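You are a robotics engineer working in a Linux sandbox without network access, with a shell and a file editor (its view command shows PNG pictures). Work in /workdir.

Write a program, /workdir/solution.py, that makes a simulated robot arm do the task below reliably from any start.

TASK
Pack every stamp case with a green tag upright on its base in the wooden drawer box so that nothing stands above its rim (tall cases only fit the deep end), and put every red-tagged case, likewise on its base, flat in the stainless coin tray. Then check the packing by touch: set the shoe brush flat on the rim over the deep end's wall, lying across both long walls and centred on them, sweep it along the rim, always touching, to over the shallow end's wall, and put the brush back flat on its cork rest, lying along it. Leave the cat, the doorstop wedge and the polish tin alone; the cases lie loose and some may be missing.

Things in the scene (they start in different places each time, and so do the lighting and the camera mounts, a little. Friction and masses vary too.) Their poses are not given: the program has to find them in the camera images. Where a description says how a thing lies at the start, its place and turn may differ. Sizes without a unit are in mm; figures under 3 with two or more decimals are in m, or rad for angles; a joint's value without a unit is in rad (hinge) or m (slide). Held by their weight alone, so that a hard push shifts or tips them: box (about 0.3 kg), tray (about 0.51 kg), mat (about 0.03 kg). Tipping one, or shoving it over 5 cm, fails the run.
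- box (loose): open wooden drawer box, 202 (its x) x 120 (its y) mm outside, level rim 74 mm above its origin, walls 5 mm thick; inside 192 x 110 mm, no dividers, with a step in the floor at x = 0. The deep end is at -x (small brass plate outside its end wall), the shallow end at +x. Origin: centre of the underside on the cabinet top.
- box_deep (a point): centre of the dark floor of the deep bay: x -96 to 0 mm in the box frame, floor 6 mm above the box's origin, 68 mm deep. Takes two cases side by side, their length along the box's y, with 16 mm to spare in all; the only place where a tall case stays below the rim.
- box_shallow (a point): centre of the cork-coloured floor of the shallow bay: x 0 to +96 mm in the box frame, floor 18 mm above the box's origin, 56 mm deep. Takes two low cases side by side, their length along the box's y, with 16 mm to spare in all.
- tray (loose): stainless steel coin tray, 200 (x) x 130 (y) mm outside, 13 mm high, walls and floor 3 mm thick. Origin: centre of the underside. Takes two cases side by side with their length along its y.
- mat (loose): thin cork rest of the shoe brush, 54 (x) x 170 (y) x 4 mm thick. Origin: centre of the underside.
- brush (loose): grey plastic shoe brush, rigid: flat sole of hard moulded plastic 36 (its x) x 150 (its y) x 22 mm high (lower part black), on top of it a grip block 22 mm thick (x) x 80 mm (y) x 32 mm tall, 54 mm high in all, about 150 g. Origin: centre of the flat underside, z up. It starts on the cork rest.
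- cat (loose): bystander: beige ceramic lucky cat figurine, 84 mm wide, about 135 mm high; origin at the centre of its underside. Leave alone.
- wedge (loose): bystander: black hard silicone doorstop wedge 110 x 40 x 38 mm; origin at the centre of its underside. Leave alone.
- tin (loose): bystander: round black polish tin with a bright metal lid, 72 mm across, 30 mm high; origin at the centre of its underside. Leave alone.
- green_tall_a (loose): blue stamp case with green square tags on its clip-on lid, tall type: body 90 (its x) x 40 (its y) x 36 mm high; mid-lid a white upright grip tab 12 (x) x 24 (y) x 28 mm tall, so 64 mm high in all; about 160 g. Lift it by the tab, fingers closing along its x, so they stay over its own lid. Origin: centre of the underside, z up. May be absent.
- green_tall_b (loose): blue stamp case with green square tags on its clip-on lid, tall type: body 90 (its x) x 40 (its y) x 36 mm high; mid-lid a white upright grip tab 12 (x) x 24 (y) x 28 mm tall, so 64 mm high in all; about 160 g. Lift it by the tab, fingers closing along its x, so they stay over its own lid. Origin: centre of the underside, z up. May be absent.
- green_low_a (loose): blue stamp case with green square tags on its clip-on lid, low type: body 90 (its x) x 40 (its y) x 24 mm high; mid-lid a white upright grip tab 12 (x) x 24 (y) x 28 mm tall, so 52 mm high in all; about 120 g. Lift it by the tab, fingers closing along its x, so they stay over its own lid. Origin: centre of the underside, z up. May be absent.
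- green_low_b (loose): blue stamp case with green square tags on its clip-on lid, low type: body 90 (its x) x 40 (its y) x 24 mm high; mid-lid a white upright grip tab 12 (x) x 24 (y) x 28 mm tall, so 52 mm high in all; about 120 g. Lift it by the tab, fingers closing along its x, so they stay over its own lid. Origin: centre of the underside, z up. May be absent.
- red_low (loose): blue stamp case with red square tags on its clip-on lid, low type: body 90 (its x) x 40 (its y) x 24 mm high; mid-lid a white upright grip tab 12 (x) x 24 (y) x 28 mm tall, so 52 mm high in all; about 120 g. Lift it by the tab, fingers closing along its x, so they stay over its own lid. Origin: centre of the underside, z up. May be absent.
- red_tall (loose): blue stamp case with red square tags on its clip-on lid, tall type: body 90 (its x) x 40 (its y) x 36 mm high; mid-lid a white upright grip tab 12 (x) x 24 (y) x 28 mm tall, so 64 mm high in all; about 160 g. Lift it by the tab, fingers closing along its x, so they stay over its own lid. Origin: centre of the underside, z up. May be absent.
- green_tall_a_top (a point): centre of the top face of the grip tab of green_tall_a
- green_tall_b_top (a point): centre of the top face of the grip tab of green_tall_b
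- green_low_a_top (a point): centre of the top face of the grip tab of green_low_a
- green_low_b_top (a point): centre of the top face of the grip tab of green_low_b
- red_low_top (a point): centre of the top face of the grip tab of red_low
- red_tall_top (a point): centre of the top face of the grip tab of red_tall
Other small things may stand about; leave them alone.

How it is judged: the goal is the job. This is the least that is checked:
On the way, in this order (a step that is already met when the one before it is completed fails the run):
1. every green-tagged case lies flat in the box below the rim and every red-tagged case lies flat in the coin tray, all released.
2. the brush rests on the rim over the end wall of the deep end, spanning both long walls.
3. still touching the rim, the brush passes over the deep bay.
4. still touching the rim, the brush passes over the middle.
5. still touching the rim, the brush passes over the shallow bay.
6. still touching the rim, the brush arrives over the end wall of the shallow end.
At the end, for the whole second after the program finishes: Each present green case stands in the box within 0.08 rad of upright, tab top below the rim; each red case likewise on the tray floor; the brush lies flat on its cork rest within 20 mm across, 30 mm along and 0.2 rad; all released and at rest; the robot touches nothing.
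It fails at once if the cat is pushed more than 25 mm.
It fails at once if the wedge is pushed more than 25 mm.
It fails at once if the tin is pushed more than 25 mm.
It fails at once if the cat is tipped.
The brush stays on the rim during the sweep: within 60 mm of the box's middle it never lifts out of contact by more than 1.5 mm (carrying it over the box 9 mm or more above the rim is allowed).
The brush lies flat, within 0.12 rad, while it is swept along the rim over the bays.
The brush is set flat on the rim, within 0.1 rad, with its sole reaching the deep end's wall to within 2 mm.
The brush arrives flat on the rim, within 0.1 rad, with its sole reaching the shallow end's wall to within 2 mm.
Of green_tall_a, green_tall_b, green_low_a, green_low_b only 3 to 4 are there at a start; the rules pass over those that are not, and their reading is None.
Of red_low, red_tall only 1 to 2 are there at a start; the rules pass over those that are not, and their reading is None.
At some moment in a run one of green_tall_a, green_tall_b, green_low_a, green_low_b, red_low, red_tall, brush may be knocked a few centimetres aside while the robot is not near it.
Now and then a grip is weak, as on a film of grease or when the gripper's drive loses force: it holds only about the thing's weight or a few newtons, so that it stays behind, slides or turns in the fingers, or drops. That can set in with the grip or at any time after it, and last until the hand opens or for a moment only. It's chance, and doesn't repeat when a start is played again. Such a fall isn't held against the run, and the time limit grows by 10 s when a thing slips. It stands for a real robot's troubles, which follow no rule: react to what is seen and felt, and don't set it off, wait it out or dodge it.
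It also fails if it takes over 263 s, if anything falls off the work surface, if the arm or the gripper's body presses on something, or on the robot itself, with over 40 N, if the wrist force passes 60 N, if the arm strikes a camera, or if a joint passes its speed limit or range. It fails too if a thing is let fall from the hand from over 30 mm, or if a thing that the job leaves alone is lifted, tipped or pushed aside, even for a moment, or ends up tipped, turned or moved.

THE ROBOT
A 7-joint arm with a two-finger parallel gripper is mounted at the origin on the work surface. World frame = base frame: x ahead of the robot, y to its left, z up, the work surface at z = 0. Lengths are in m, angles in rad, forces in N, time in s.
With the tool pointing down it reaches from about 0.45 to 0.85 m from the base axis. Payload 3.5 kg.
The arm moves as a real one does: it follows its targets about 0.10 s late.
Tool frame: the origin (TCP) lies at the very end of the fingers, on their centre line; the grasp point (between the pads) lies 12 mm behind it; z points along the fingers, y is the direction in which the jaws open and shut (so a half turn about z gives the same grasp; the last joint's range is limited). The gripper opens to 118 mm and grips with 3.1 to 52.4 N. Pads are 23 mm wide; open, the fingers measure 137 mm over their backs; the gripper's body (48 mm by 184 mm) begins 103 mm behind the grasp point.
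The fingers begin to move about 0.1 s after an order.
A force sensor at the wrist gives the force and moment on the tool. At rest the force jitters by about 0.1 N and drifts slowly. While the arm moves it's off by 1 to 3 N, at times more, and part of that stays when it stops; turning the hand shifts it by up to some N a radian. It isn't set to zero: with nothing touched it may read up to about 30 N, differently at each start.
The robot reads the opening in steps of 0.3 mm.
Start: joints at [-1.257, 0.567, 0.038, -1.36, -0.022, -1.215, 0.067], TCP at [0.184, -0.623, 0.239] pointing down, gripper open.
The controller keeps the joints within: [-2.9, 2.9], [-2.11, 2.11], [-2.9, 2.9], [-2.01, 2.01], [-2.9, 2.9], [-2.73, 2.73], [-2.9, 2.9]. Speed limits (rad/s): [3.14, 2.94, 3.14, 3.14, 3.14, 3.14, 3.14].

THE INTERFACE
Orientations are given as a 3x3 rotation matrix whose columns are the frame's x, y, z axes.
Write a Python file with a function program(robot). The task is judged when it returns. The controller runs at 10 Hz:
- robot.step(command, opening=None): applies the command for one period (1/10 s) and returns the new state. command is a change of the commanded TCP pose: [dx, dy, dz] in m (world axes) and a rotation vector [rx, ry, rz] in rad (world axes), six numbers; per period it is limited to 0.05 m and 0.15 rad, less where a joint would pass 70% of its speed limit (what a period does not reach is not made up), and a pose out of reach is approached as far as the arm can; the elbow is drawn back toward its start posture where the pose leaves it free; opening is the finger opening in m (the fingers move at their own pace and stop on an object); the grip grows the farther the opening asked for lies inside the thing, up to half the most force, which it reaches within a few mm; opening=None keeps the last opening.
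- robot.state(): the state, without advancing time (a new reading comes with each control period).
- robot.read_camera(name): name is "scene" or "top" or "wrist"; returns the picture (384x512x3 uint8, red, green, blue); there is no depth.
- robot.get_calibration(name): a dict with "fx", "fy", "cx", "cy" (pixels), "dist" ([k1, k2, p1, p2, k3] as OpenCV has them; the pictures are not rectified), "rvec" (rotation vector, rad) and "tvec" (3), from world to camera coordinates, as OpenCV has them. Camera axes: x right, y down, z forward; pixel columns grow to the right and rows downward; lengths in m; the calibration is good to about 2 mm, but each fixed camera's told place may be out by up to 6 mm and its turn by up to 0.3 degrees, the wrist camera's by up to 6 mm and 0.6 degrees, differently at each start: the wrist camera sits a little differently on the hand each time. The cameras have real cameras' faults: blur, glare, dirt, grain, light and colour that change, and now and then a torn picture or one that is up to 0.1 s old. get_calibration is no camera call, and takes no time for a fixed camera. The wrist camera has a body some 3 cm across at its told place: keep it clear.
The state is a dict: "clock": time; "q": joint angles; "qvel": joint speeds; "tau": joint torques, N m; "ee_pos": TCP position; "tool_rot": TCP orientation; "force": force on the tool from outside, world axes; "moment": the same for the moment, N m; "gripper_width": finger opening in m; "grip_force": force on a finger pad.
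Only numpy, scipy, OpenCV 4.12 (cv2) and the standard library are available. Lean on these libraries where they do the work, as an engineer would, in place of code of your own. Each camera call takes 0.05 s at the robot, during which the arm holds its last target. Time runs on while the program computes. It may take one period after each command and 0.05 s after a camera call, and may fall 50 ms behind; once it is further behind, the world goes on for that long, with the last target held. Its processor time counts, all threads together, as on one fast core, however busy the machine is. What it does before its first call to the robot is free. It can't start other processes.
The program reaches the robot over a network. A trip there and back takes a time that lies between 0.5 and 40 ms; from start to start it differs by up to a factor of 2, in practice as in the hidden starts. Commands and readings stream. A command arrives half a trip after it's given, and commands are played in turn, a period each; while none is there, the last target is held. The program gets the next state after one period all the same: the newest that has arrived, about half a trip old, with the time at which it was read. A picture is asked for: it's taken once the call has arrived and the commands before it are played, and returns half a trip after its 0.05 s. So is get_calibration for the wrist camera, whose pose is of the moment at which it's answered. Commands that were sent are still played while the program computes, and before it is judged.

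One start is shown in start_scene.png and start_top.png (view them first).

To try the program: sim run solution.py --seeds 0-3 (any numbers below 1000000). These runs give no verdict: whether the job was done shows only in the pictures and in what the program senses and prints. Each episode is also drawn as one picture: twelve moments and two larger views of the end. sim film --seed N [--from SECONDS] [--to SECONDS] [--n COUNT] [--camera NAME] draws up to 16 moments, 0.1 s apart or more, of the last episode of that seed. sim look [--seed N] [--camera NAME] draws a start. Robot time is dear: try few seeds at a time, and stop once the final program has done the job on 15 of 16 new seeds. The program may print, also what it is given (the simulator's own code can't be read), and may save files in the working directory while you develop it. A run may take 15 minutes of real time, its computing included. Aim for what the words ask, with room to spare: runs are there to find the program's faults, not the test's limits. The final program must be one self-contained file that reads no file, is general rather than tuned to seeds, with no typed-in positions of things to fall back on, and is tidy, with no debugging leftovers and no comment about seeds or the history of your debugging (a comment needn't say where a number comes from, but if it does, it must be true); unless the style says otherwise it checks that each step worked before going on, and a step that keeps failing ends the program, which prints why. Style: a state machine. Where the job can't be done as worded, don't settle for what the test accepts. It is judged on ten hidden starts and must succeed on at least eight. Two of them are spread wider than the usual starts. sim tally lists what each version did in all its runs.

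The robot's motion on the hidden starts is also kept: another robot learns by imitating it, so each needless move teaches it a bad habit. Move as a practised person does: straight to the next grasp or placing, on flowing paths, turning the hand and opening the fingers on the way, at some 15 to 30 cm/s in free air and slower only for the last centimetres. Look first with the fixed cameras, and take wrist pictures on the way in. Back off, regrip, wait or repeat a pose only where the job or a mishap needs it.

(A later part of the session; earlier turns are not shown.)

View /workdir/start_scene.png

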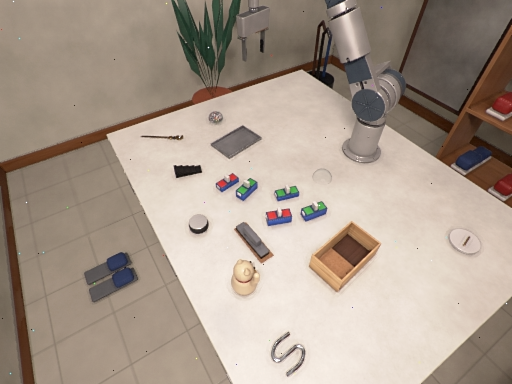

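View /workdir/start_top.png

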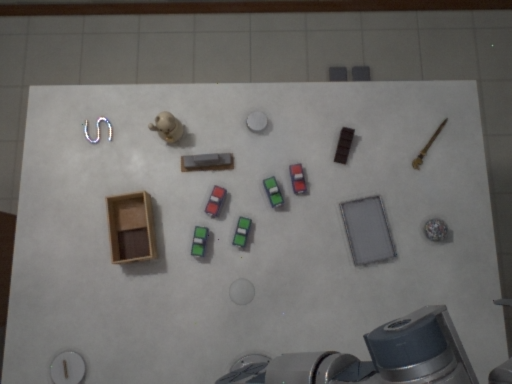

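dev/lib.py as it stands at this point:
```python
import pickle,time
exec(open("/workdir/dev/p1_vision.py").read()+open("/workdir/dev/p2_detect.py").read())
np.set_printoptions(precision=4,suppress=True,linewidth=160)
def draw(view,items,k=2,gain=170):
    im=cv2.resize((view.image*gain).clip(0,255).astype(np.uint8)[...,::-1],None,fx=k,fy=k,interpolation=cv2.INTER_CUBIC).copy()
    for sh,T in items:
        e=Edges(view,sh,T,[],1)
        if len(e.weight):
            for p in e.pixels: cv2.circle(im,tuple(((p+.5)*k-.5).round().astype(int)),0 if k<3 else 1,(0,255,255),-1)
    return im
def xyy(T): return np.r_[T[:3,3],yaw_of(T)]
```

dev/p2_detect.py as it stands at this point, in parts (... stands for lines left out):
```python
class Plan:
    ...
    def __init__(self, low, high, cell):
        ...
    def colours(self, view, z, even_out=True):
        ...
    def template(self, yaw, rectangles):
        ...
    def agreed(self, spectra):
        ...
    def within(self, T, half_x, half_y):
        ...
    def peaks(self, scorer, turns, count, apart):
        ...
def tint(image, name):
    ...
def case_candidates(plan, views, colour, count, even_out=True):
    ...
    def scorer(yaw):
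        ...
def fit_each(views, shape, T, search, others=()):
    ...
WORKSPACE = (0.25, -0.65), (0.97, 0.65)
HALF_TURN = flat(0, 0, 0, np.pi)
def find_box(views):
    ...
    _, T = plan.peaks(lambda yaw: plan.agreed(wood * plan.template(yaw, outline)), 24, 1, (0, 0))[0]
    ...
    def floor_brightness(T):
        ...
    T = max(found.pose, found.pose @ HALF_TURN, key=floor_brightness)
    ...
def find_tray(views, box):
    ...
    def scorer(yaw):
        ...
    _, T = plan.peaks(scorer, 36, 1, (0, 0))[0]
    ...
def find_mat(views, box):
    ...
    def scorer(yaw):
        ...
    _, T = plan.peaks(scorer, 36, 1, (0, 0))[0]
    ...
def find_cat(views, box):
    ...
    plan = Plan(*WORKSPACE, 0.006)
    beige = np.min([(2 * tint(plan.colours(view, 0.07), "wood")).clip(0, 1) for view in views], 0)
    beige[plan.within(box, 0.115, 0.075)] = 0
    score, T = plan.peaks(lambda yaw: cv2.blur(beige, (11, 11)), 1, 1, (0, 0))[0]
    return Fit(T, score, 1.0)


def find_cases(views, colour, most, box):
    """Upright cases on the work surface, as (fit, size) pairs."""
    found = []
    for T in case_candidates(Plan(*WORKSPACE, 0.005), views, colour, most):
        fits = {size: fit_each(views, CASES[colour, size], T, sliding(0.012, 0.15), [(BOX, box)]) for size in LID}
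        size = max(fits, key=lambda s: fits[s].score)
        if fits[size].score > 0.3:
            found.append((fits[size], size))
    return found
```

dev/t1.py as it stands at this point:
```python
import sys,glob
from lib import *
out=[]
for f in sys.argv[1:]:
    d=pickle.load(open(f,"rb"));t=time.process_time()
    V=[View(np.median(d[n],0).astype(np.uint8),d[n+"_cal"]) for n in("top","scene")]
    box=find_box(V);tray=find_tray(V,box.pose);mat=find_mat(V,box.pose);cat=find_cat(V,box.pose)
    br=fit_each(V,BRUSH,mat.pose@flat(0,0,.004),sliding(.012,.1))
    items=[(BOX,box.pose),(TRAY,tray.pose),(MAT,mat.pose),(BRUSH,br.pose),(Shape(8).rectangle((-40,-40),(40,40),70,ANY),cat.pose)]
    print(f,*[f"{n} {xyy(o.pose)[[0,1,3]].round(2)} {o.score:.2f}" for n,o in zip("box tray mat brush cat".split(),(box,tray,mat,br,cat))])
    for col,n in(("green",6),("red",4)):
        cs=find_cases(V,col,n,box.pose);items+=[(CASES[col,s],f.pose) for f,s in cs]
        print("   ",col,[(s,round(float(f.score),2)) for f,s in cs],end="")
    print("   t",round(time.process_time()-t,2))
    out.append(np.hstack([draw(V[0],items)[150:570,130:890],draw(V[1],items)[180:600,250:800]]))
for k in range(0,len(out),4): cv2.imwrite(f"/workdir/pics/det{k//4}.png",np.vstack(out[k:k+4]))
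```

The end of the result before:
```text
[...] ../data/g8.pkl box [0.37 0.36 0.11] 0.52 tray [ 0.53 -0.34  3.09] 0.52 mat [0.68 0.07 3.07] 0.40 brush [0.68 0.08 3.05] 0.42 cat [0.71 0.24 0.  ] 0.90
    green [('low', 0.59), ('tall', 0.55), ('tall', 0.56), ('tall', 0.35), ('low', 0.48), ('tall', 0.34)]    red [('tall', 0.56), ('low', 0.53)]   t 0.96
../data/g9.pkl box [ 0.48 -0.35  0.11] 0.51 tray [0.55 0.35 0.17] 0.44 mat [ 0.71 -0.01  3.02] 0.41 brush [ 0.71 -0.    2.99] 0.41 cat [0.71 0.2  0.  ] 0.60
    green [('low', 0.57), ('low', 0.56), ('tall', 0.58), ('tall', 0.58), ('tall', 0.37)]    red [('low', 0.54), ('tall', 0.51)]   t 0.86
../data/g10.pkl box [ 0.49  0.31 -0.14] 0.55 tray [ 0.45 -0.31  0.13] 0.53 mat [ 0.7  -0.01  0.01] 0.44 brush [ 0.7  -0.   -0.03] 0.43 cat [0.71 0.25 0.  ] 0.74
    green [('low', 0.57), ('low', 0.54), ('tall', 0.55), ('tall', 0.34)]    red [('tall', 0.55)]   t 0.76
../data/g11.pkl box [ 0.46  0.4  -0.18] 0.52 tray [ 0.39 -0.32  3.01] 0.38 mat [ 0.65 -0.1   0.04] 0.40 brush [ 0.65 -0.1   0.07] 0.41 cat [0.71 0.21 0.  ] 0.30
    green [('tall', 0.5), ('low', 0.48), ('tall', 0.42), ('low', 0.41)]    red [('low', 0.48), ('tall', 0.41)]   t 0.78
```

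```bash
cd /workdir/dev; python3 - <<'E'
s=open("p2_detect.py").read()
a=s.index("def find_cases(")
s=s[:a]+'''def share_a_tag(A, B):
    tags = [(0.0265, 0, 0), (-0.0265, 0, 0)]
    return np.linalg.norm(apply(A, tags)[:, None, :2] - apply(B, tags)[None, :, :2], axis=2).min() < 0.022


def find_cases(views, colour, box, ignore=lambda T: False):
    """Upright cases on the work surface, as (fit, size) pairs, best first."""
    candidates, found = [], []
    for T in case_candidates(Plan(*WORKSPACE, 0.005), views, colour, 6):
        if not ignore(T):
            T = fit_each(views, CASES[colour, "low"], T, sliding(0.012, 0.15), [(BOX, box)]).pose
            candidates.append(max(((fit_each(views, CASES[colour, size], T, sliding(0.008, 0.05), [(BOX, box)]), size)
                                   for size in LID), key=lambda c: c[0].score))
    for result, size in sorted(candidates, key=lambda c: -c[0].score):
        if result.score > 0.3 and not any(share_a_tag(result.pose, other.pose) for other, _ in found):
            found.append((result, size))
    return found
'''
open("p2_detect.py","w").write(s)
E
sed -i 's/find_cases(V,col,n,box.pose)/find_cases(V,col,box.pose)/' t1.py
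OMP_NUM_THREADS=1 python3 t1.py ../data/g{0..11}.pkl | grep green
cat > p3_arm.py <<'E'


# --------------------------------------------------------------------------
# Moving the arm
# --------------------------------------------------------------------------

PERIOD = 0.1
CRUISE, TURN_RATE, ACCELERATION = 0.28, 1.2, 0.6    # m/s, rad/s, m/s^2
INNER_REACH = 0.47                                  # nearer the base, the elbow has to swing out
DOWN = np.diag([1.0, -1.0, -1.0])


def coordinates(tool):
    """A tool pose as (x, y, z, yaw, tilt x, tilt y), yaw within half a turn of the arm's bearing."""
    axis = np.cross((0, 0, -1), tool[:3, 2])
    tilt = axis / (np.linalg.norm(axis) + 1e-12) * np.arccos(np.clip(-tool[2, 2], -1, 1))
    bearing = np.arctan2(tool[1, 3], tool[0, 3])
    return np.r_[tool[:3, 3], bearing + wrap(yaw_of(turn(-tilt) @ tool[:3, :3]) - bearing), tilt[:2]]


def tool_at(c):
    return pose(c[:3], turn((c[4], c[5], 0)) @ turn((0, 0, c[3])) @ DOWN)


def wrist_turn(tool):
    return coordinates(tool)[3] - np.arctan2(tool[1, 3], tool[0, 3])


def raised(T, height):
    return pose((0, 0, height)) @ T


def backed_off(tool, distance):
    return tool @ pose((0, 0, -distance))


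def arch(start, goal, clear, top):
    """Path that rises straight to the height clear, curves over at top and drops onto the goal."""
    a, b = coordinates(start), coordinates(goal)
    length = np.linalg.norm(b[:2] - a[:2])
    blend = min(0.5, 0.11 / (length + 1e-6))
    t = np.linspace(0, 1, 25)
    lift = min(max(a[2], clear), top)
    progress = np.r_[0 * t, blend * t ** 2, blend + (1 - 2 * blend) * t, 1 - blend * (1 - t) ** 2]
    path = a + np.outer(progress, b - a)
    path[:, 2] = np.r_[a[2] + (lift - a[2]) * t, top - (top - lift) * (1 - t) ** 2,
                       top + 0 * t, top - (top - b[2]) * t ** 2]
    # Bow outwards where the straight line would pass too near the base.
    radius = np.linalg.norm(path[:, :2], axis=1)
    shortfall = min(INNER_REACH + 0.02, max(radius[0], radius[-1])) - radius[np.abs(progress - 0.5).argmin()]
    path[:, :2] *= (1 + max(shortfall, 0) * 4 * progress * (1 - progress) / radius)[:, None]
    return path


def descent(start, goal, align):
    """Path along the goal's tool axis that has lined up with it after the distance align."""
    a, b = coordinates(start), coordinates(goal)
    b[3] = a[3] + wrap(b[3] - a[3])
    axis = np.r_[goal[:3, 2], 0, 0, 0]
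    length = (b - a) @ axis
    t = np.linspace(0, 1, 100)
    u = (t * abs(length) / min(align, abs(length) + 1e-9)).clip(0, 1)
    return a + np.outer(t * length, axis) + np.outer(u * u * (3 - 2 * u), b - a - length * axis)


def timed(path, speed, end_speed=0.0):
    """One point of the path per period, within the limits on speed and acceleration."""
    scale = np.r_[1, 1, 1, [CRUISE / TURN_RATE] * 3]
    along = np.r_[0, np.linalg.norm(np.diff(path * scale, axis=0), axis=1).cumsum()]
    if along[-1] < 1e-4:
        return path[-1:]
    s = np.linspace(0, along[-1], max(5, int(along[-1] / 0.002)))
    points = np.stack([np.interp(s, along, column) for column in path.T], 1)
    curvature = np.linalg.norm(np.gradient(np.gradient(points * scale, s, axis=0), s, axis=0), axis=1)
    cap = np.minimum(speed ** 2, (2 * ACCELERATION / (curvature + 1e-6)).clip(0.04 ** 2))
    cap = np.where(np.linalg.norm(points[:, :2], axis=1) < INNER_REACH - 0.02, np.minimum(cap, 0.17 ** 2), cap)
    cap[0], cap[-1] = 0, end_speed ** 2
    v = np.sqrt((cap + 2 * ACCELERATION * np.abs(s[:, None] - s)).min(1))
    clock = np.r_[0, (2 * np.diff(s) / (v[1:] + v[:-1])).cumsum()]
    ticks = np.linspace(0, clock[-1], int(np.ceil(clock[-1] / PERIOD)) + 1)[1:]
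    return np.stack([np.interp(ticks, clock, column) for column in points.T], 1)


class Arm:
    """The robot with its commanded pose and its wrist camera."""

    def __init__(self, robot):
        self.robot = robot
        self.target = self.tool
        self.lens = robot.get_calibration("wrist")
        self.mount = inverse(self.tool) @ inverse(pose(self.lens["tvec"], turn(self.lens["rvec"])))

    @property
    def tool(self):
        state = self.robot.state()
        return pose(state["ee_pos"], state["tool_rot"])

    @property
    def force(self):
        return np.array(self.robot.state()["force"])

    @property
    def width(self):
        return self.robot.state()["gripper_width"]

    @property
    def grip(self):
        return self.robot.state()["grip_force"]

    def step(self, target=None, opening=None):
        target = self.target if target is None else target
        self.robot.step(np.r_[target[:3, 3] - self.target[:3, 3], rotvec(target[:3, :3] @ self.target[:3, :3].T)],
                        opening)
        self.target = target

    def follow(self, path, speed=CRUISE, end_speed=0.0, limit=20.0, stop=lambda: False, opening=lambda: None):
        """Run along a path. False if stop() or a change of force beyond the limit ends it early."""
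        free = self.force
        for point in timed(path, speed, end_speed):
            self.step(tool_at(point), opening())
            if np.linalg.norm(self.force - free) > limit:
                self.step(self.tool)
                return False
            if stop():
                return False
        return True

    def settle(self, tolerance):
        """Let the arm catch up, and make up for what its joint limits swallowed."""
        goal = self.target
        for _ in range(12):
            before = self.tool
            self.step()
            error = inverse(self.tool) @ goal
            if np.linalg.norm(error[:3, 3]) < tolerance and np.linalg.norm(rotvec(error[:3, :3])) < 0.02:
                return True
            if np.abs(self.tool - before)[:3, 3].max() < 0.0005:
                self.target = self.tool
                if not self.follow(np.array([coordinates(self.target), coordinates(goal)]), 0.1):
                    return False
        return False

    def look(self):
        image = self.robot.read_camera("wrist")
        tool = self.tool
        return View(image, self.lens, tool @ self.mount, [(hand_shape(self.width), tool)]), tool

    def calibrate(self):
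        """Find how the wrist camera really sits on the hand, from the open fingers in its picture."""
        view = View(self.robot.read_camera("wrist"), self.lens, self.mount)
        fingers, pivot = hand_shape(self.width), pose(self.mount[:3, 3])
        fingers.points[:, :3] -= pivot[:3, 3]
        fingers.blocks = fingers.blocks[:0]
        spread = (0.004,) * 3 + (0.006,) * 3
        result = fit([view], fingers, pivot, (0.009,) * 3 + (0,) * 3, spread)
        result = fit([view], fingers, result.pose, (0,) * 6, spread)
        if result.score < 0.3:
            return False
        self.mount = pivot @ inverse(result.pose) @ self.mount
        return True

    def fixed_views(self, frames=1):
        return [View(np.median([self.robot.read_camera(name) for _ in range(frames)], 0).astype(np.uint8),
                     self.robot.get_calibration(name)) for name in ("top", "scene")]
E
cat > p4_job.py <<'E'


# --------------------------------------------------------------------------
# The job
# --------------------------------------------------------------------------

RIM, DEEP_FLOOR, SHALLOW_FLOOR, TRAY_FLOOR, MAT_TOP = 0.074, 0.006, 0.018, 0.003, 0.004
BAYS = {"tall": (-0.096, 0.0, DEEP_FLOOR), "low": (-0.003, 0.096, SHALLOW_FLOOR)}
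SWEEP_END = 0.094               # brush centre from the box's middle when it covers an end wall
CLEAR = RIM + 0.008             # what passes above this height misses all but the cat
HOVER = 0.092                   # height of the fingertips, or of the load's base, for a look
CAT_HEIGHT, CAT_RADIUS = 0.135, 0.07
JAWS = np.array([[0.0, 1, 0], [1, 0, 0], [0, 0, -1]])   # tool in a thing's frame, closing along its x
ANY_WAY = (0.003, 0.003, 0.003, 0.03, 0.03, 0.03)       # spread for refining all six freedoms
TRIES = 4


class State(enum.Enum):
    SURVEY = enum.auto()
    CHOOSE = enum.auto()
    APPROACH = enum.auto()
    GRASP = enum.auto()
    CARRY = enum.auto()
    SET_DOWN = enum.auto()
    RELEASE = enum.auto()
    SWEEP = enum.auto()
    SEARCH = enum.auto()
    FINISH = enum.auto()
    DONE = enum.auto()


class GiveUp(Exception):
    pass


@dataclass(eq=False)
class Thing:
    """A case, or the brush if it has no colour."""
    pose: np.ndarray
    colour: str = None
    size: str = None
    placed: bool = False
    lost: bool = False

    def __str__(self):
        return f"{self.size} {self.colour} case" if self.colour else "brush"

    @property
    def shape(self):
        return CASES[self.colour, self.size] if self.colour else BRUSH

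    @property
    def thickness(self):
        """Of the tab or grip block, between the fingers."""
        return 0.012 if self.colour else 0.022

    @property
    def half_size(self):
        return np.array((0.045, 0.02) if self.colour else (0.018, 0.075))

    @property
    def grasp(self):
        """The tool's pose in the thing's frame."""
        return pose((0, 0, (LID[self.size] + 5) * MM if self.colour else 0.029), JAWS)


class Job:
    def __init__(self, robot):
        self.arm = Arm(robot)
        self.failures = Counter()
        self.box = self.tray = self.mat = self.cat = self.brush = None
        self.cases = []
        self.thing = None           # what is being fetched or carried
        self.in_hand = None         # its pose in the tool frame while it is held
        self.goal = None            # where it is to stand
        self.swept = False

    def run(self):
        state = State.SURVEY
        while state is not State.DONE:
            state = getattr(self, state.name.lower())()

    def retry(self, reason, state):
        """Go on with state after a step has failed, unless it keeps failing."""
        message = f"{self.thing}: {reason}" if self.thing else reason
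        self.failures[self.thing, reason] += 1
        if self.failures[self.thing, reason] >= TRIES:
            raise GiveUp(f"{message} ({TRIES} times)")
        print(f"{self.arm.robot.state()['clock']:.1f} s, {message}")
        return state

    # ---- states ----------------------------------------------------------

    def survey(self):
        """Find everything with the fixed cameras."""
        views = self.arm.fixed_views(frames=3)
        box = find_box(views)
        tray, mat, cat = (find(views, box.pose) for find in (find_tray, find_mat, find_cat))
        green, red = (find_cases(views, colour, box.pose) for colour in ("green", "red"))
        print("DBG survey", [round(f.score, 2) for f in (box, tray, mat, cat)], [(s, round(f.score, 2)) for f, s in green + red]) #DEV
        if min(box.score, tray.score) < 0.25 or mat.score < 0.15 or not green or not red:
            return self.retry("the fixed cameras do not show everything", State.SURVEY)
        if not any(self.arm.calibrate() for _ in range(3)):
            print("The fingers do not show clearly; using the wrist camera as told.")
        self.box, self.tray, self.mat = box.pose, tray.pose, mat.pose
        self.cat = cat.pose if cat.score > 0.2 else None
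        self.brush = Thing(raised(self.mat, MAT_TOP))
        self.cases = [Thing(result.pose, colour, size) for colour, found in (("green", green[:4]), ("red", red[:2]))
                      for result, size in found]
        return State.CHOOSE

    def choose(self):
        """The nearest case that is not yet in its place, and then the brush."""
        waiting = [case for case in self.cases if not case.placed]
        if waiting:
            self.swept = False
            self.thing = min(waiting, key=lambda case: (not case.lost, gap(case.pose, self.arm.target)))
        elif not (self.swept and self.brush.placed):
            self.thing = self.brush
        else:
            return State.FINISH
        return State.SEARCH if self.thing.lost else State.APPROACH

    def approach(self):
        """Move over the thing and measure it with the wrist camera."""
        thing = self.thing
        thing.pose = self.best_way_round(thing)
        if not self.travel(self.hover(thing.pose @ thing.grasp), thing.thickness + 0.026):
            return self.retry("the way to it is blocked", State.APPROACH)
        if not any(self.measure(thing, self.arm.look()[0]) for _ in range(2)):
            return self.retry("it is not where it was", State.SEARCH)
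        if thing is self.brush and not self.swept and not self.packing_is_complete():
            return self.retry("a case is out of place", State.CHOOSE)
        return State.APPROACH if gap(self.hover(thing.pose @ thing.grasp), self.arm.target) > 0.06 else State.GRASP

    def grasp(self):
        """Lower the fingers round the tab or grip block and close them."""
        arm, thing = self.arm, self.thing
        grasp = thing.pose @ thing.grasp
        align = max(0.01, np.linalg.norm(grasp[:3, 3] - arm.target[:3, 3]) - 0.035)
        if not (arm.follow(descent(arm.target, grasp, align), 0.16, limit=8) and arm.settle(0.003)):
            self.back_out()
            return self.retry("the fingers cannot get round it", State.APPROACH)
        for _ in range(8):
            arm.step(opening=0.0)
            if arm.width < thing.thickness + 0.001 or arm.grip > 15:
                break
        if arm.grip < 15:
            arm.step()
        print("DBG grasp", (inverse(grasp) @ arm.tool)[:3, 3].round(4), arm.width, arm.grip) #DEV
        if abs(arm.width - thing.thickness) > 0.003:
            self.let_go()
            self.back_out()
            return self.retry("the grasp missed", State.SEARCH)
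        self.in_hand = pose((0, 0, grasp[2, 3] - arm.tool[2, 3])).T.T @ inverse(thing.grasp)
        self.in_hand = pose((0, 0, arm.tool[2, 3] - grasp[2, 3])) @ inverse(thing.grasp)
        thing.placed = False
        return State.CARRY

    def carry(self):
        """Take the thing over its place, and measure that and how it sits in the hand."""
        arm, thing = self.arm, self.thing
        goal = self.facing(self.destination(thing), arm.target @ self.in_hand)
        if not self.travel(raised(goal, HOVER - goal[2, 3]) @ inverse(self.in_hand)):
            return self.retry("the way is blocked", State.CARRY) if self.holding() else self.dropped()
        view, tool = arm.look()
        if not self.measure_in_hand(view, tool):
            if not self.holding():
                return self.dropped()
            view, tool = arm.look()
            if not self.measure_in_hand(view, tool):
                print(f"The {thing} does not show clearly in the hand; placing it by touch.")
        thing.pose = tool @ self.in_hand
        self.measure_destination(view)
        self.goal = self.facing(self.destination(thing), thing.pose)
        return State.SET_DOWN

    def set_down(self):
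        """Lower the thing until it is felt to stand."""
        arm, creep = self.arm, 0.0007
        standing = self.goal @ inverse(self.in_hand)
        free = arm.force
        lowered = arm.follow(descent(arm.target, raised(standing, 0.0015), 0.012), 0.12, creep / PERIOD,
                             limit=6, stop=lambda: not self.holding())
        if lowered:
            for _ in range(12):
                if arm.force[2] - free[2] > 2.0 or not self.holding():
                    break
                arm.step(raised(arm.target, -creep))
        if not self.holding():
            return self.dropped()
        error = inverse(standing) @ arm.tool
        print("DBG down", lowered, error[:3, 3].round(4), (arm.force - free).round(1)) #DEV
        if error[2, 3] < -0.008:
            self.back_out()
            return self.retry("it met something on the way down", State.CARRY)
        arm.step(raised(arm.target, 0.0007), None if self.sweeping() else self.thing.thickness + 0.02)
        return State.SWEEP if self.sweeping() else State.RELEASE

    def release(self):
        """Open the fingers and see that the thing stands where it should."""
        arm, thing = self.arm, self.thing
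        thing.pose = arm.tool @ self.in_hand
        self.let_go()
        view, _ = arm.look()
        result = fit([view], thing.shape, thing.pose, sliding(0.005, 0.05), ANY_WAY, self.surroundings(thing))
        print("DBG release", round(result.score, 2), (inverse(self.goal) @ result.pose)[:3, 3].round(4), rotvec((inverse(self.goal) @ result.pose)[:3, :3]).round(3)) #DEV
        if result.score > 0.25:
            thing.pose = result.pose
        thing.placed = result.score > 0.25 and self.in_place(thing)
        if thing.placed:
            return State.CHOOSE
        self.back_out()
        return self.retry("it does not stand as it should", State.SEARCH)

    def sweep(self):
        """Slide the brush along the rim.

        The arm is far too stiff to press lightly, so the grip is eased until it only
        guides the brush, which then rides on the rim under its own weight.
        """
        arm, opening = self.arm, self.brush.thickness - 0.00003

        def light_grip():
            nonlocal opening
            opening += np.clip((arm.grip - 0.8) * 8e-6, -2e-5, 2e-4)
            return opening

        arm.step(opening=opening)
        arm.step()
        for _ in range(10):
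            if arm.grip < 3:
                break
            arm.step(opening=light_grip())
        for _ in range(3):
            along = apply(inverse(self.box), (arm.target @ self.in_hand)[:3, 3])
            if along[0] > SWEEP_END - 0.008:
                break
            end = pose(self.box[:3, :3] @ (SWEEP_END - along[0], -along[1], -0.001)) @ arm.target
            path = np.array([coordinates(arm.target), coordinates(end)])
            if not arm.follow(path, 0.1, limit=8, opening=light_grip):
                break
            arm.step()
            arm.step(opening=0.0)
            view, tool = arm.look()
            self.in_hand = pose((0, 0, tool[2, 3] - RIM - (tool @ self.in_hand)[2, 3] + (tool @ self.in_hand)[2, 3] - self.in_hand[2, 3])) @ self.in_hand
            self.brush.pose = tool @ self.in_hand
            self.measure_destination(view)
        arm.step(opening=0.0)
        along = apply(inverse(self.box), (arm.tool @ self.in_hand)[:3, 3])
        print("DBG swept", along.round(4)) #DEV
        if not self.holding():
            return self.dropped()
        self.swept = along[0] > SWEEP_END - 0.012
        return State.CARRY if self.swept else self.retry("the sweep was held up", State.CARRY)

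    def search(self):
        raise GiveUp("search")

    def finish(self):
        """Lift the hand clear and take a last look."""
        self.back_out()
        self.thing = None
        return State.DONE if self.packing_is_complete() else self.retry("a case is out of place", State.CHOOSE)

    # ---- places ------------------------------------------------------------

    def sweeping(self):
        return self.thing is self.brush and not self.swept and all(case.placed for case in self.cases)

    def destination(self, thing):
        """Where the thing is to stand; either way round will do."""
        if thing is self.brush:
            return self.box @ flat(-SWEEP_END, 0, RIM) if self.sweeping() else raised(self.mat, MAT_TOP)
        holder = self.box if thing.colour == "green" else self.tray
        low, high, floor = BAYS[thing.size] if thing.colour == "green" else (-0.075, 0.075, TRAY_FLOOR)
        taken = [apply(inverse(holder), case.pose[:3, 3])[0] for case in self.cases
                 if case.placed and case is not thing and case.colour == thing.colour]
        taken = [x for x in taken if low < x < high]
        if taken:
            spaces = (low, min(taken) - 0.02), (max(taken) + 0.02, high)
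            x = np.mean(max(spaces, key=np.diff))
        else:
            margin = (high - low - 0.08) / 3 + 0.02
            x = high - margin if low > -0.01 else low + margin
        return holder @ flat(x, 0, floor, np.pi / 2)

    def in_place(self, thing):
        """Whether the thing stands flat, within a few millimetres of its destination."""
        offset = inverse(self.facing(self.destination(thing), thing.pose)) @ thing.pose
        room = {"green": (0.011, 0.006), "red": (0.016, 0.015), None: (0.01, 0.015)}[thing.colour]
        return (np.all(np.abs(offset[:3, 3]) < (*room, 0.005)) and tilt_of(offset) < 0.07
                and abs(yaw_of(offset)) < 0.12)

    def facing(self, goal, current):
        """The goal, or the goal turned half round, whichever suits the wrist better."""
        def cost(T):
            turned = wrist_turn(T @ self.thing.grasp)
            return abs(turned - wrist_turn(current @ self.thing.grasp)) + 10 * max(0, abs(turned) - 2.1)

        return min(goal, goal @ HALF_TURN, key=cost)

    def best_way_round(self, thing):
        """Of the thing's two equivalent poses, the one that takes least turning to fetch and deliver."""
        def cost(T):
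            turns = [wrist_turn(tool) for tool in
                     (self.arm.target, T @ thing.grasp, self.facing(self.destination(thing), T) @ thing.grasp)]
            return np.abs(np.diff(turns)).sum() + 0.2 * abs(turns[1]) + 10 * max(0, abs(turns[1]) - 2.0)

        return min(thing.pose, thing.pose @ HALF_TURN, key=cost)

    # ---- moves -------------------------------------------------------------

    @staticmethod
    def hover(grasp):
        return backed_off(grasp, max(0.05, HOVER + 0.006 - grasp[2, 3]))

    def holding(self):
        return self.arm.width > self.thing.thickness - 0.004

    def travel(self, goal, opening=None):
        """One flowing move to a pose above the clutter, high enough to miss the cat."""
        arm, loaded = self.arm, self.in_hand is not None
        hang = self.in_hand[2, 3] if loaded else 0.0
        clear = CLEAR + hang
        top = max(goal[2, 3] + min(0.022, 0.2 * gap(goal, arm.target)), arm.target[2, 3])
        path = arch(arm.target, goal, clear, top)
        while top < CAT_HEIGHT + hang + 0.06 and self.brushes_cat(path, hang):
            top, clear = top + 0.012, clear + 0.008
            path = arch(arm.target, goal, clear, top)
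        arrived = arm.follow(path, stop=lambda: loaded and not self.holding(),
                             opening=lambda: opening if arm.tool[2, 3] > CLEAR else None)
        if arrived:
            arm.step(opening=opening)
            if gap(arm.tool, goal) > 0.008 or abs(arm.tool[2, 3] - goal[2, 3]) > 0.004:
                arm.settle(0.004)
        elif not loaded or self.holding():
            self.back_out()
        return arrived

    def brushes_cat(self, path, hang):
        """Whether the fingers or their load would come near the cat below its top."""
        low = path[:, 2] - hang < CAT_HEIGHT + 0.012
        if self.cat is None:
            return low[len(path) // 3:2 * len(path) // 3].any()
        half = self.thing.half_size[::-1] if self.in_hand is not None else np.array((0.015, 0.035))
        to_cat = ((self.cat[0, 3] - path[:, 0]) + 1j * (self.cat[1, 3] - path[:, 1])) * np.exp(-1j * path[:, 3])
        distance = np.linalg.norm((np.abs(np.c_[to_cat.real, to_cat.imag]) - half).clip(0), axis=1)
        return (low & (distance < min(CAT_RADIUS + 0.015, distance[0] - 0.003, distance[-1] - 0.003))).any()

    def back_out(self):
        """Withdraw along the tool's axis to above the clutter."""
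        arm = self.arm
        hang = self.in_hand[2, 3] if self.in_hand is not None else 0.0
        goal = backed_off(arm.target, max(0.03, HOVER + hang - arm.target[2, 3]))
        arm.follow(np.array([coordinates(arm.target), coordinates(goal)]), 0.2, limit=np.inf)

    def let_go(self):
        opening = self.thing.thickness + 0.02
        for _ in range(6):
            self.arm.step(opening=opening)
            if self.arm.width > opening - 0.014:
                break
        self.in_hand = None

    def dropped(self):
        self.thing.pose = self.arm.tool @ self.in_hand
        self.thing.lost, self.in_hand = True, None
        return self.retry("it slipped from the fingers", State.SEARCH)

    # ---- measuring ---------------------------------------------------------

    def surroundings(self, thing):
        """Known things near by that may hide a part of this one."""
        near = [(other.shape, other.pose) for other in (*self.cases, self.brush)
                if other is not thing and not other.lost and gap(other.pose, self.arm.target) < 0.16]
        return near if thing is None else [(BOX, self.box), *near]

    def measure(self, thing, view):
        """Update the pose of a thing that stands on the surface, even if it has been knocked aside."""
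        others = self.surroundings(thing)
        if thing is self.brush:
            return self.measure_brush(view, others)
        centre = thing.pose[:2, 3]
        candidates = case_candidates(Plan(centre - 0.135, centre + 0.135, 0.003), [view], thing.colour, 4, False)
        rivals = [case.pose for case in self.cases if case is not thing and case.colour == thing.colour]
        for T in sorted(candidates, key=lambda T: gap(T, thing.pose)):
            if gap(T, thing.pose) > 0.09 or any(share_a_tag(T, rival) for rival in rivals):
                continue
            T = flat(*T[:2, 3], 0, yaw_of(thing.pose) + wrap(yaw_of(T) - yaw_of(thing.pose), np.pi))
            fits = {size: fit([view], CASES[thing.colour, size], T, sliding(0.008, 0.14), others=others)
                    for size in LID}
            size = max(fits, key=lambda s: fits[s].score)
            print("DBG measure", thing, {s: round(f.score, 2) for s, f in fits.items()}, (inverse(thing.pose) @ fits[size].pose)[:2, 3].round(4)) #DEV
            if fits[size].score > 0.33:
                thing.pose, thing.size = fits[size].pose, size
                return True
        return False

    def measure_brush(self, view, others):
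        result = fit([view], BRUSH, self.brush.pose, sliding(0.018, 0.15), others=others)
        print("DBG brush", round(result.score, 2), (inverse(self.brush.pose) @ result.pose)[:2, 3].round(4)) #DEV
        if result.score < 0.3:
            return False
        self.brush.pose = result.pose
        mat = fit([view], MAT, self.mat, sliding(0.012, 0.1), others=[*others, (BRUSH, result.pose)])
        print("DBG mat", round(mat.score, 2), (inverse(self.mat) @ mat.pose)[:2, 3].round(4)) #DEV
        if mat.score > 0.3:
            self.mat = mat.pose
        return True

    def measure_in_hand(self, view, tool):
        """Between flat pads a thing can only slide, or turn about the jaws' axis."""
        thing = self.thing
        result = fit([view], thing.shape, tool @ self.in_hand, (0, 0.005, 0.004, 0, 0, 0),
                     (0.0005, 0.003, 0.001, 0.01, 0, 0.005))
        d = inverse(tool @ self.in_hand) @ result.pose #DEV
        print("DBG hand", round(result.score, 2), d[:3, 3].round(4), rotvec(d[:3, :3]).round(3)) #DEV
        if result.score < 0.3:
            return False
        self.in_hand = pose((inverse(tool) @ result.pose)[:3, 3], self.in_hand[:3, :3])
        return True

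    def measure_destination(self, view):
        """Update the pose of the box, tray or cork rest that the thing in the hand is going to."""
        thing = self.thing
        name, shape = (("tray", TRAY) if thing.colour == "red" else
                       ("box", BOX) if thing.colour or self.sweeping() else ("mat", MAT))
        known = getattr(self, name)
        result = fit([view], shape, known, sliding(0.014, 0.05), (0.005, 0.005, 0.002, 0, 0, 0.03),
                     self.surroundings(None))
        d = inverse(known) @ result.pose #DEV
        print("DBG", name, round(result.score, 2), d[:3, 3].round(4), round(yaw_of(d), 3)) #DEV
        if result.score > 0.25:
            setattr(self, name, flat(*result.pose[:2, 3], 0, yaw_of(result.pose)))

    def packing_is_complete(self):
        return True


def program(robot):
    try:
        Job(robot).run()
        print("Done: cases packed, rim swept, brush back on its rest.")
    except GiveUp as reason:
        print(f"Stopped, {reason}.")
E
cat > build.sh <<'E'
cd /workdir/dev
cat p1_vision.py p2_detect.py p3_arm.py p4_job.py | grep -v '#DEV$' > ../solution.py
cat p1_vision.py p2_detect.py p3_arm.py p4_job.py wrap.py > dbg.py
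E
cat > wrap.py <<'E'


import pickle, traceback
_program = program
class Rec:
    def __init__(s, r): s.r = r; s.log = []; s.pics = []; s.cal = {}; s.hook = None
    def state(s): return s.r.state()
    def step(s, c, o=None):
        if s.hook: o = s.hook(o)
        st = s.r.step(c, o); s.log.append((np.array(c), o, st, s.where)); return st
    def read_camera(s, n):
        im = s.r.read_camera(n); s.pics.append((n, im, s.r.state(), s.where)); return im
    def get_calibration(s, n):
        s.cal[n] = s.r.get_calibration(n); return s.cal[n]
def program(robot):
    r = Rec(robot); r.where = ""; job = Job(r); snaps = []
    for st in State:
        if st is State.DONE: continue
        def w(f=getattr(job, st.name.lower()), n=st.name):
            r.where = n
            snaps.append((n, len(r.pics), r.state()["clock"], pickle.dumps(dict(box=job.box, tray=job.tray, mat=job.mat, cat=job.cat, in_hand=job.in_hand, swept=job.swept, target=job.arm.target, things=[vars(t) for t in job.cases + [job.brush] if t], i=(job.cases + [job.brush]).index(job.thing) if job.thing else None))))
            return f()
        setattr(job, st.name.lower(), w)
    if "INJECT" in globals(): INJECT(r, job)
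    try:
        job.run(); print("Done")
    except GiveUp as e: print("GIVEUP", e)
    except Exception: print(traceback.format_exc())
    finally:
        key = "%04d" % (int(abs(r.cal["top"]["tvec"][1]) * 1e6) % 10000); print("KEY", key)
        pickle.dump(dict(log=r.log, pics=r.pics, cal=r.cal, mount=job.arm.mount, snaps=snaps), open(f"data/r{key}.pkl", "wb"))
E
sed -i '/\.T\.T @ inverse/d' p4_job.py
python3 - <<'E'
s=open("p4_job.py").read()
s=s.replace("pose((0, 0, tool[2, 3] - RIM - (tool @ self.in_hand)[2, 3] + (tool @ self.in_hand)[2, 3] - self.in_hand[2, 3])) @ self.in_hand","raised(self.in_hand, (tool @ self.in_hand)[2, 3] - RIM)")
s=s.replace("pose((0, 0, arm.tool[2, 3] - grasp[2, 3])) @ inverse(thing.grasp)","raised(inverse(thing.grasp), arm.tool[2, 3] - grasp[2, 3])")
open("p4_job.py","w").write(s)
E
sh build.sh; cd ..; sim run dev/dbg.py --seeds 2
```

```text
    green [('low', 0.54), ('tall', 0.54), ('tall', 0.48)]    red [('tall', 0.55)]   t 0.96
    green [('tall', 0.57), ('low', 0.56), ('low', 0.55), ('tall', 0.53)]    red [('tall', 0.56), ('low', 0.52)]   t 0.79
    green [('low', 0.56), ('low', 0.56), ('tall', 0.54)]    red [('low', 0.54)]   t 0.85
    green [('tall', 0.55), ('tall', 0.53), ('tall', 0.52), ('tall', 0.5)]    red [('low', 0.53), ('tall', 0.52)]   t 1.05
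    green [('tall', 0.57), ('low', 0.56), ('tall', 0.55), ('low', 0.55)]    red [('low', 0.54), ('tall', 0.54)]   t 0.93
    green [('low', 0.57), ('tall', 0.57), ('tall', 0.57), ('low', 0.56)]    red [('tall', 0.56), ('low', 0.53)]   t 0.83
    green [('low', 0.57), ('tall', 0.56), ('tall', 0.56), ('tall', 0.54)]    red [('tall', 0.55)]   t 0.87
    green [('tall', 0.59), ('tall', 0.58), ('low', 0.57)]    red [('tall', 0.55)]   t 0.78
    green [('low', 0.59), ('tall', 0.56), ('tall', 0.55), ('low', 0.48)]    red [('tall', 0.56), ('low', 0.53)]   t 1.16
    green [('tall', 0.58), ('tall', 0.58), ('low', 0.57), ('low', 0.56)]    red [('low', 0.54), ('tall', 0.51)]   t 1.01
    green [('low', 0.57), ('tall', 0.56), ('low', 0.54)]    red [('tall', 0.55)]   t 0.88
    green [('tall', 0.5), ('low', 0.48), ('tall', 0.42), ('low', 0.41)]    red [('low', 0.48), ('tall', 0.41)]   t 0.87
seed 2: ran (15.73 s, 0.57 s of it while the program computed)
  peaks (forces smoothed over 0.04 s; joint_speed as a share of its limit): {'wrist_N': 13.2, 'joint_speed': 0.33}
  printed:
    DBG survey [np.float64(0.56), np.float64(0.57), np.float64(0.5), 0.91] [('tall', np.float64(0.57)), ('low', np.float64(0.56)), ('tall', np.float64(0.55)), ('low', np.float64(0.55)), ('tall', np.float64(0.54)), ('low', np.float64(0.53))]
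    DBG measure tall green case {'low': 0.54, 'tall': 0.6} [0.0044 0.0068]
    DBG grasp [ 0.0003  0.0001 -0.0007] 0.01176 28.27969193458557
    DBG hand 0.63 [ 0.     -0.0011 -0.001 ] [ 0.004 -0.     0.   ]
    DBG box 0.57 [-0.0033 -0.0044 -0.0004] 0.018
    DBG down True [0.0001 0.0003 0.0012] [-2.5  0.1 14.1]
    DBG release 0.51 [ 0.0003 -0.0008 -0.0024] [-0.005 -0.008  0.003]
    DBG measure low green case {'low': 0.63, 'tall': 0.44} [ 0.0054 -0.0057]
    DBG grasp [-0.0003  0.0002 -0.0005] 0.01176 27.789344787597656
    14.4 s, low green case: it slipped from the fingers
    GIVEUP search
    KEY 4178
seed 2 drawn, picture: /workdir/pics/film_16_2.png
1 run
```

```bash
cd /workdir; cat > dev/tr.py <<'E'
import pickle,sys,numpy as np
np.set_printoptions(precision=4,suppress=True,linewidth=170)
d=pickle.load(open(f"/workdir/data/r{sys.argv[1]}.pkl","rb"));P=d["log"][0][2]["ee_pos"]-0
f0=d["log"][0][2]["force"]
for c,o,s,w in d["log"]:
    P=P+c[:3]
    if float(sys.argv[2])<=s["clock"]<=float(sys.argv[3]):print(f"{s['clock']:.2f} {w:8}",s["ee_pos"],(c[:3]*1e3).round(1),(s["force"]-f0).round(1),o,round(s["gripper_width"]*1e3,1),round(s["grip_force"],1))
E
python3 dev/tr.py 4178 3 16; sim film --seed 2 --from 13 --to 15.7 --n 12 --camera wrist
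```

```text
3.01 APPROACH [ 0.3606 -0.2737  0.239 ] [ 8.4 16.5 -1.8] [-0.2  0.   0.2] 0.038 38.0 0.0
3.11 APPROACH [ 0.3702 -0.2551  0.2379] [ 7.4 14.5 -4. ] [0.2 0.4 0.2] 0.038 38.0 0.0
3.21 APPROACH [ 0.378  -0.24    0.2348] [ 7.  13.7 -6.7] [-0.2 -0.6  0. ] 0.038 38.0 0.0
3.31 APPROACH [ 0.3853 -0.2263  0.2308] [ 6.3 12.4 -9.5] [ 0.2 -0.8  0.7] 0.038 38.0 0.0
3.41 APPROACH [ 0.3924 -0.2132  0.2236] [  5.3  10.5 -12. ] [-0.4  0.   0.8] 0.038 38.0 0.0
3.51 APPROACH [ 0.3995 -0.2005  0.2125] [  4.3   8.4 -14. ] [0.7 0.7 0.7] 0.038 38.0 0.0
3.61 APPROACH [ 0.4046 -0.1916  0.1993] [  3.2   6.3 -15.4] [-0.2 -0.2  0.4] 0.038 38.0 0.0
3.71 APPROACH [ 0.4081 -0.1848  0.1844] [  2.3   4.5 -16.1] [-0.1 -0.4  0.3] 0.038 38.0 0.0
3.81 APPROACH [ 0.4109 -0.1794  0.1685] [  1.6   3.  -16.6] [-0.3  0.7  0.6] 0.038 38.0 0.0
3.91 APPROACH [ 0.4127 -0.1757  0.152 ] [  0.9   1.8 -16.8] [-0.1  0.6  0.8] 0.038 38.0 0.0
4.01 APPROACH [ 0.4138 -0.1733  0.1351] [  0.4   0.8 -14.8] [ 0.7  0.6 -0.4] 0.038 38.0 0.0
4.11 APPROACH [ 0.4142 -0.172   0.1192] [ 0.1  0.2 -8.8] [-0.1 -0.1 -0.4] 0.038 38.0 0.0
4.21 APPROACH [ 0.414  -0.1716  0.1076] [ 0.   0.  -3.1] [-0.2  0.3 -0.5] 0.038 38.0 0.0
4.31 APPROACH [ 0.4139 -0.1716  0.1018] [0. 0. 0.] [ 0.1 -0.1 -0.4] 0.038 38.0 0.0
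4.50 GRASP    [ 0.4142 -0.1719  0.1002] [-0.2 -0.3 -2.6] [0.  0.3 0.6] None 38.0 0.0
4.60 GRASP    [ 0.4142 -0.1725  0.0985] [-1.4 -2.3 -6.8] [ 0.1 -0.   0.8] None 38.0 0.0
4.70 GRASP    [ 0.4133 -0.174   0.093 ] [ -2.5  -4.  -10.8] [-0.  -0.3  1. ] None 38.0 0.0
4.80 GRASP    [ 0.4114 -0.1773  0.0835] [ -0.2  -0.2 -14. ] [ 0.1 -0.   0.2] None 38.0 0.0
4.90 GRASP    [ 0.41   -0.1794  0.0706] [  0.    0.  -12.6] [-0.1 -0.6  0. ] None 38.0 0.0
5.00 GRASP    [ 0.409  -0.1793  0.0569] [ 0.   0.  -7.6] [-0.4 -0.3 -1.5] None 38.0 0.0
5.10 GRASP    [ 0.4085 -0.1792  0.0468] [ 0.   0.  -2.6] [ 0.3 -0.5 -1.1] None 38.0 0.0
5.20 GRASP    [ 0.4085 -0.1792  0.0423] [0. 0. 0.] [-0.1 -0.1 -0.7] None 38.0 0.0
5.30 GRASP    [ 0.4089 -0.1792  0.0417] [0. 0. 0.] [-0.2 -0.1 -0. ] 0.0 38.0 0.0
5.40 GRASP    [ 0.409  -0.1791  0.0417] [0. 0. 0.] [-0.2 -0.1  0.1] 0.0 31.6 0.0
5.50 GRASP    [ 0.409  -0.1792  0.0417] [0. 0. 0.] [-0.5 -0.3  0.7] 0.0 11.8 28.3
5.60 CARRY    [ 0.409  -0.1792  0.0417] [0. 0. 3.] [-0.1  0.  -1. ] None 11.8 26.2
5.70 CARRY    [ 0.4088 -0.1795  0.0422] [0.  0.  8.6] [-0.2 -0.1 -1.9] None 11.8 26.2
5.80 CARRY    [ 0.4057 -0.178   0.047 ] [ 0.   0.  14.4] [-0.  -0.1 -2.7] None 11.8 26.2
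5.90 CARRY    [ 0.405  -0.1779  0.0599] [ 0.   0.  16.7] [ 0.1 -0.8 -1.8] None 11.8 26.2
6.00 CARRY    [ 0.4065 -0.1784  0.0768] [ 0.   0.  16.7] [-0.2 -0.5 -1.7] None 11.8 26.2
6.10 CARRY    [ 0.4068 -0.1783  0.0937] [ 0.   0.  16.7] [-0.4 -0.  -1.7] None 11.8 26.2
6.20 CARRY    [ 0.4069 -0.1782  0.1104] [ 0.9  1.6 14.4] [ 0.1  0.1 -1.7] None 11.8 26.2
6.30 CARRY    [ 0.4077 -0.1773  0.1257] [4.9 8.5 9.8] [ 0.1 -0.9 -1.2] None 11.8 26.2
6.40 CARRY    [ 0.4113 -0.172   0.1376] [ 6.2 11.3  5.6] [-1.  -1.1 -1.2] None 11.8 26.2
6.50 CARRY    [ 0.4175 -0.1627  0.1455] [ 6.9 13.4  3.7] [ 0.  -0.6 -1. ] None 11.8 26.2
6.60 CARRY    [ 0.4238 -0.1516  0.1504] [ 8.6 18.1  2.8] [-0.7 -1.9 -1.5] None 11.8 26.2
6.70 CARRY    [ 0.4323 -0.1346  0.1532] [ 9.1 21.1  1.6] [ 0.3  0.  -2.1] None 11.8 26.2
6.80 CARRY    [ 0.4413 -0.1145  0.1552] [ 8.3 21.7  0.6] [ 1.2  0.3 -1.4] None 11.8 26.2
6.90 CARRY    [ 0.45   -0.0929  0.1562] [ 7.4 22.1  0. ] [-0.2 -0.4 -0.8] None 11.8 26.2
7.00 CARRY    [ 0.4578 -0.071   0.1564] [ 6.6 22.4  0. ] [ 0.9 -0.3 -1.4] None 11.8 26.2
7.10 CARRY    [ 0.4647 -0.0487  0.1564] [ 5.8 22.7  0. ] [ 0.3  0.1 -0.9] None 11.8 26.2
7.20 CARRY    [ 0.4708 -0.0261  0.1565] [ 4.9 22.9  0. ] [ 0.5 -0.3 -1.4] None 11.8 26.2
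7.30 CARRY    [ 0.4762 -0.0033  0.1569] [ 4.1 23.   0. ] [ 0.5 -0.2 -0.8] None 11.8 26.2
7.40 CARRY    [0.4807 0.0197 0.1574] [ 3.2 23.1  0. ] [-0.1 -0.  -1.7] None 11.8 26.2
7.50 CARRY    [0.4845 0.0429 0.1581] [ 2.4 23.2  0. ] [ 0.7  0.1 -1.6] None 11.8 26.2
7.60 CARRY    [0.4875 0.0663 0.1589] [ 1.6 23.1  0. ] [ 0.5 -0.4 -0.7] None 11.8 26.2
7.70 CARRY    [0.4897 0.0903 0.1588] [ 0.8 23.1  0. ] [ 0.2  0.4 -1.6] None 11.8 26.2
7.80 CARRY    [0.4906 0.114  0.1578] [-0.  22.9  0. ] [-0.4  0.1 -0.9] None 11.8 26.2
7.90 CARRY    [0.4907 0.1372 0.1571] [-0.8 22.8  0. ] [-1.  -0.7 -1.3] None 11.8 26.2
8.00 CARRY    [0.4902 0.1601 0.1567] [-1.6 22.5 -0. ] [-0.   0.4 -0.7] None 11.8 26.2
8.10 CARRY    [0.4888 0.1828 0.1566] [-2.3 22.2 -0.4] [ 0.9  0.1 -0. ] None 11.8 26.2
8.20 CARRY    [0.4867 0.2052 0.1563] [-3.1 21.8 -1.2] [ 0.2 -0.1 -1. ] None 11.8 26.2
8.30 CARRY    [0.4839 0.2272 0.1554] [-3.6 20.  -2.4] [-0.2  0.8 -1.2] None 11.8 26.2
8.40 CARRY    [0.4804 0.2479 0.1534] [-3.2 15.2 -3.7] [ 0.6  0.9 -1.3] None 11.8 26.2
8.50 CARRY    [0.4759 0.2645 0.15  ] [-2.4 10.1 -5.3] [ 0.3  0.4 -1.4] None 11.8 26.2
8.60 CARRY    [0.4724 0.2757 0.1452] [-1.1  4.3 -6.2] [ 0.   0.8 -2. ] None 11.8 26.2
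8.70 CARRY    [0.4729 0.2831 0.1401] [-0.1  0.5 -2.9] [ 0.1  0.9 -1.7] None 11.8 26.2
8.80 CARRY    [0.4743 0.286  0.1368] [0. 0. 0.] [ 0.1  0.5 -1.6] None 11.8 26.2
9.00 SET_DOWN [0.473  0.286  0.1349] [-0.3 -0.6 -2.4] [-0.1  0.5 -1.2] None 11.8 26.2
9.10 SET_DOWN [0.4722 0.286  0.1335] [-2.  -3.3 -5.7] [-0.   0.7 -0.9] None 11.8 26.2
9.20 SET_DOWN [0.4706 0.284  0.1293] [-0.8 -1.3 -9.6] [ 0.2  0.8 -1.4] None 11.8 26.2
9.30 SET_DOWN [0.4694 0.281  0.1211] [  0.    0.  -10.9] [ 0.1  0.1 -1. ] None 11.8 26.2
9.40 SET_DOWN [0.4694 0.2794 0.1101] [  0.    0.  -10.9] [-0.   0.7 -0.9] None 11.8 26.2
9.50 SET_DOWN [0.4697 0.2787 0.0984] [  0.    0.  -10.9] [-0.1 -0.  -1.7] None 11.8 26.2
9.60 SET_DOWN [0.4698 0.2783 0.0873] [  0.    0.  -10.9] [ 0.3 -0.3 -1.6] None 11.8 26.2
9.70 SET_DOWN [0.4696 0.2787 0.0765] [  0.    0.  -10.9] [ 0.5 -0.  -1.1] None 11.8 26.2
9.80 SET_DOWN [0.4695 0.2788 0.0657] [ 0.  0. -8.] [ 0.1  0.1 -1.6] None 11.8 26.2
9.90 SET_DOWN [0.4692 0.2788 0.0565] [ 0.   0.  -3.2] [-0.   0.3 -1.9] None 11.8 26.2
10.00 SET_DOWN [0.469  0.2787 0.0513] [ 0.   0.  -0.7] [-0.3  0.5 -1.5] None 11.8 26.2
10.10 SET_DOWN [0.4692 0.2789 0.0502] [ 0.   0.  -0.7] [-0.   0.5 -1.6] None 11.8 26.2
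10.20 SET_DOWN [0.4695 0.2791 0.0501] [ 0.   0.  -0.7] [-0.1  0.4 -1.3] None 11.8 26.2
10.30 SET_DOWN [0.4696 0.2793 0.0496] [ 0.   0.  -0.7] [ 0.1  0.4 -1.4] None 11.8 26.2
10.40 SET_DOWN [0.4694 0.2792 0.0486] [ 0.   0.  -0.7] [-0.2  0.5 -1.4] None 11.8 26.2
10.50 SET_DOWN [0.4693 0.2791 0.0477] [ 0.   0.  -0.7] [-0.1  0.5 -1.3] None 11.8 26.2
10.60 SET_DOWN [0.4694 0.2791 0.0475] [ 0.   0.  -0.7] [-2.3  0.8 13. ] None 11.8 26.2
10.70 SET_DOWN [0.4694 0.2791 0.0475] [0.  0.  0.7] [-2.2  0.8 13.1] 0.032 11.8 26.2
10.80 RELEASE  [0.4697 0.2793 0.0472] [0. 0. 0.] [0.  0.6 0.4] 0.032 18.1 0.0
10.99 APPROACH [0.4693 0.2795 0.0466] [0.  0.  2.9] [0.  0.4 0. ] None 31.6 0.0
11.09 APPROACH [0.4693 0.2794 0.0466] [0.  0.  8.4] [-0.1  0.3 -0.1] None 31.9 0.0
11.19 APPROACH [0.4662 0.2779 0.0499] [ 0.  0. 14.] [-0.1  0.5 -0.5] None 31.9 0.0
11.29 APPROACH [0.4644 0.2777 0.062 ] [ 0.1 -0.7 17.5] [-0.9  0.8 -0.7] None 31.9 0.0
11.39 APPROACH [0.466  0.279  0.0799] [ 0.6 -7.6 13.9] [-0.2  0.1 -0. ] None 31.9 0.0
11.49 APPROACH [0.4666 0.275  0.0961] [  1.2 -15.4   9.6] [-0.6  1.6 -0.1] None 31.9 0.0
11.59 APPROACH [0.4724 0.2628 0.1101] [  1.6 -20.5   5.4] [0.8 1.4 0.4] 0.038 31.9 0.0
11.69 APPROACH [0.4754 0.2449 0.1181] [  1.6 -21.2   2.1] [-0.3  1.1 -0.2] 0.038 36.0 0.0
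11.79 APPROACH [0.476  0.2233 0.1214] [  1.6 -21.3   0.2] [-0.3  0.6  0.9] 0.038 37.6 0.0
11.89 APPROACH [0.476  0.2008 0.1223] [  1.6 -21.3  -0.9] [-0.4  0.   0.3] 0.038 38.0 0.0
11.99 APPROACH [0.4777 0.1795 0.1217] [  1.5 -19.7  -2.3] [-0.4  0.5  0.8] 0.038 38.0 0.0
12.09 APPROACH [0.4793 0.1591 0.12  ] [  1.2 -15.1  -3.9] [-0.6  0.7  0.1] 0.038 38.0 0.0
12.19 APPROACH [0.4807 0.142  0.1167] [  0.8 -10.   -5.6] [ 0.5 -0.4  0.3] 0.038 38.0 0.0
12.29 APPROACH [0.4821 0.1299 0.1135] [ 0.3 -4.1 -6.4] [-0.1 -0.3  0.2] 0.038 38.0 0.0
12.39 APPROACH [0.4833 0.124  0.1091] [ 0.  -0.4 -2.8] [-0.1  0.2  0.4] 0.038 38.0 0.0
12.49 APPROACH [0.4828 0.1229 0.1034] [0. 0. 0.] [-0.1  0.2 -0.4] 0.038 38.0 0.0
12.59 APPROACH [0.4822 0.1227 0.1003] [0. 0. 0.] [-0.4  0.5 -0.3] None 38.0 0.0
12.79 GRASP    [0.4824 0.1209 0.0995] [-0.  -0.1 -2.4] [-0.3  0.6  0.2] None 38.0 0.0
12.89 GRASP    [0.482  0.1212 0.0978] [-0.5 -1.2 -6.8] [-0.5  1.1  0.5] None 38.0 0.0
12.99 GRASP    [0.4815 0.1208 0.0924] [ -1.5  -3.3 -11. ] [-0.1  0.7  0.8] None 38.0 0.0
13.09 GRASP    [0.4801 0.1186 0.0825] [ -1.2  -2.7 -13.7] [-0.1  0.9  0.5] None 38.0 0.0
13.19 GRASP    [0.4785 0.1155 0.0695] [ -0.   -0.  -14.1] [ 0.  -0.1 -0.1] None 38.0 0.0
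13.29 GRASP    [0.4777 0.1142 0.0554] [  0.    0.  -11.6] [-0.   1.1  0. ] None 38.0 0.0
13.39 GRASP    [0.4774 0.1143 0.0425] [ 0.  0. -7.] [ 0.2  0.8 -0.8] None 38.0 0.0
13.49 GRASP    [0.4772 0.1144 0.0336] [ 0.   0.  -2.4] [-0.3  0.8 -0.6] None 38.0 0.0
13.59 GRASP    [0.4774 0.1145 0.0298] [0. 0. 0.] [-0.6  0.4 -0.5] None 38.0 0.0
13.69 GRASP    [0.4778 0.1146 0.0295] [0. 0. 0.] [-0.2  0.6 -0.1] 0.0 38.0 0.0
13.79 GRASP    [0.4778 0.1146 0.0295] [0. 0. 0.] [-0.2  0.6 -0. ] 0.0 31.6 0.0
13.89 GRASP    [0.4778 0.1146 0.0295] [0. 0. 0.] [ 0.2 -0.6  1.4] 0.0 11.8 27.8
13.99 CARRY    [0.4778 0.1145 0.0295] [0. 0. 3.] [-0.1  0.8 -0.4] None 11.8 26.2
14.09 CARRY    [0.4778 0.1143 0.0297] [0.  0.  8.7] [ 0.   0.5 -1.9] None 11.8 20.5
14.19 CARRY    [0.4747 0.1136 0.0346] [ 0.   0.  14.6] [-0.2  0.6 -1.4] None 12.1 11.6
14.29 CARRY    [0.4736 0.1138 0.0477] [ 0.   0.  20.4] [-0.   0.8 -2.2] None 11.8 11.5
14.39 CARRY    [0.4745 0.1147 0.0667] [ 0.   0.  22.6] [ 0.   0.1 -1.1] None 2.0 0.0
picture: /workdir/pics/part_0_2.png
```

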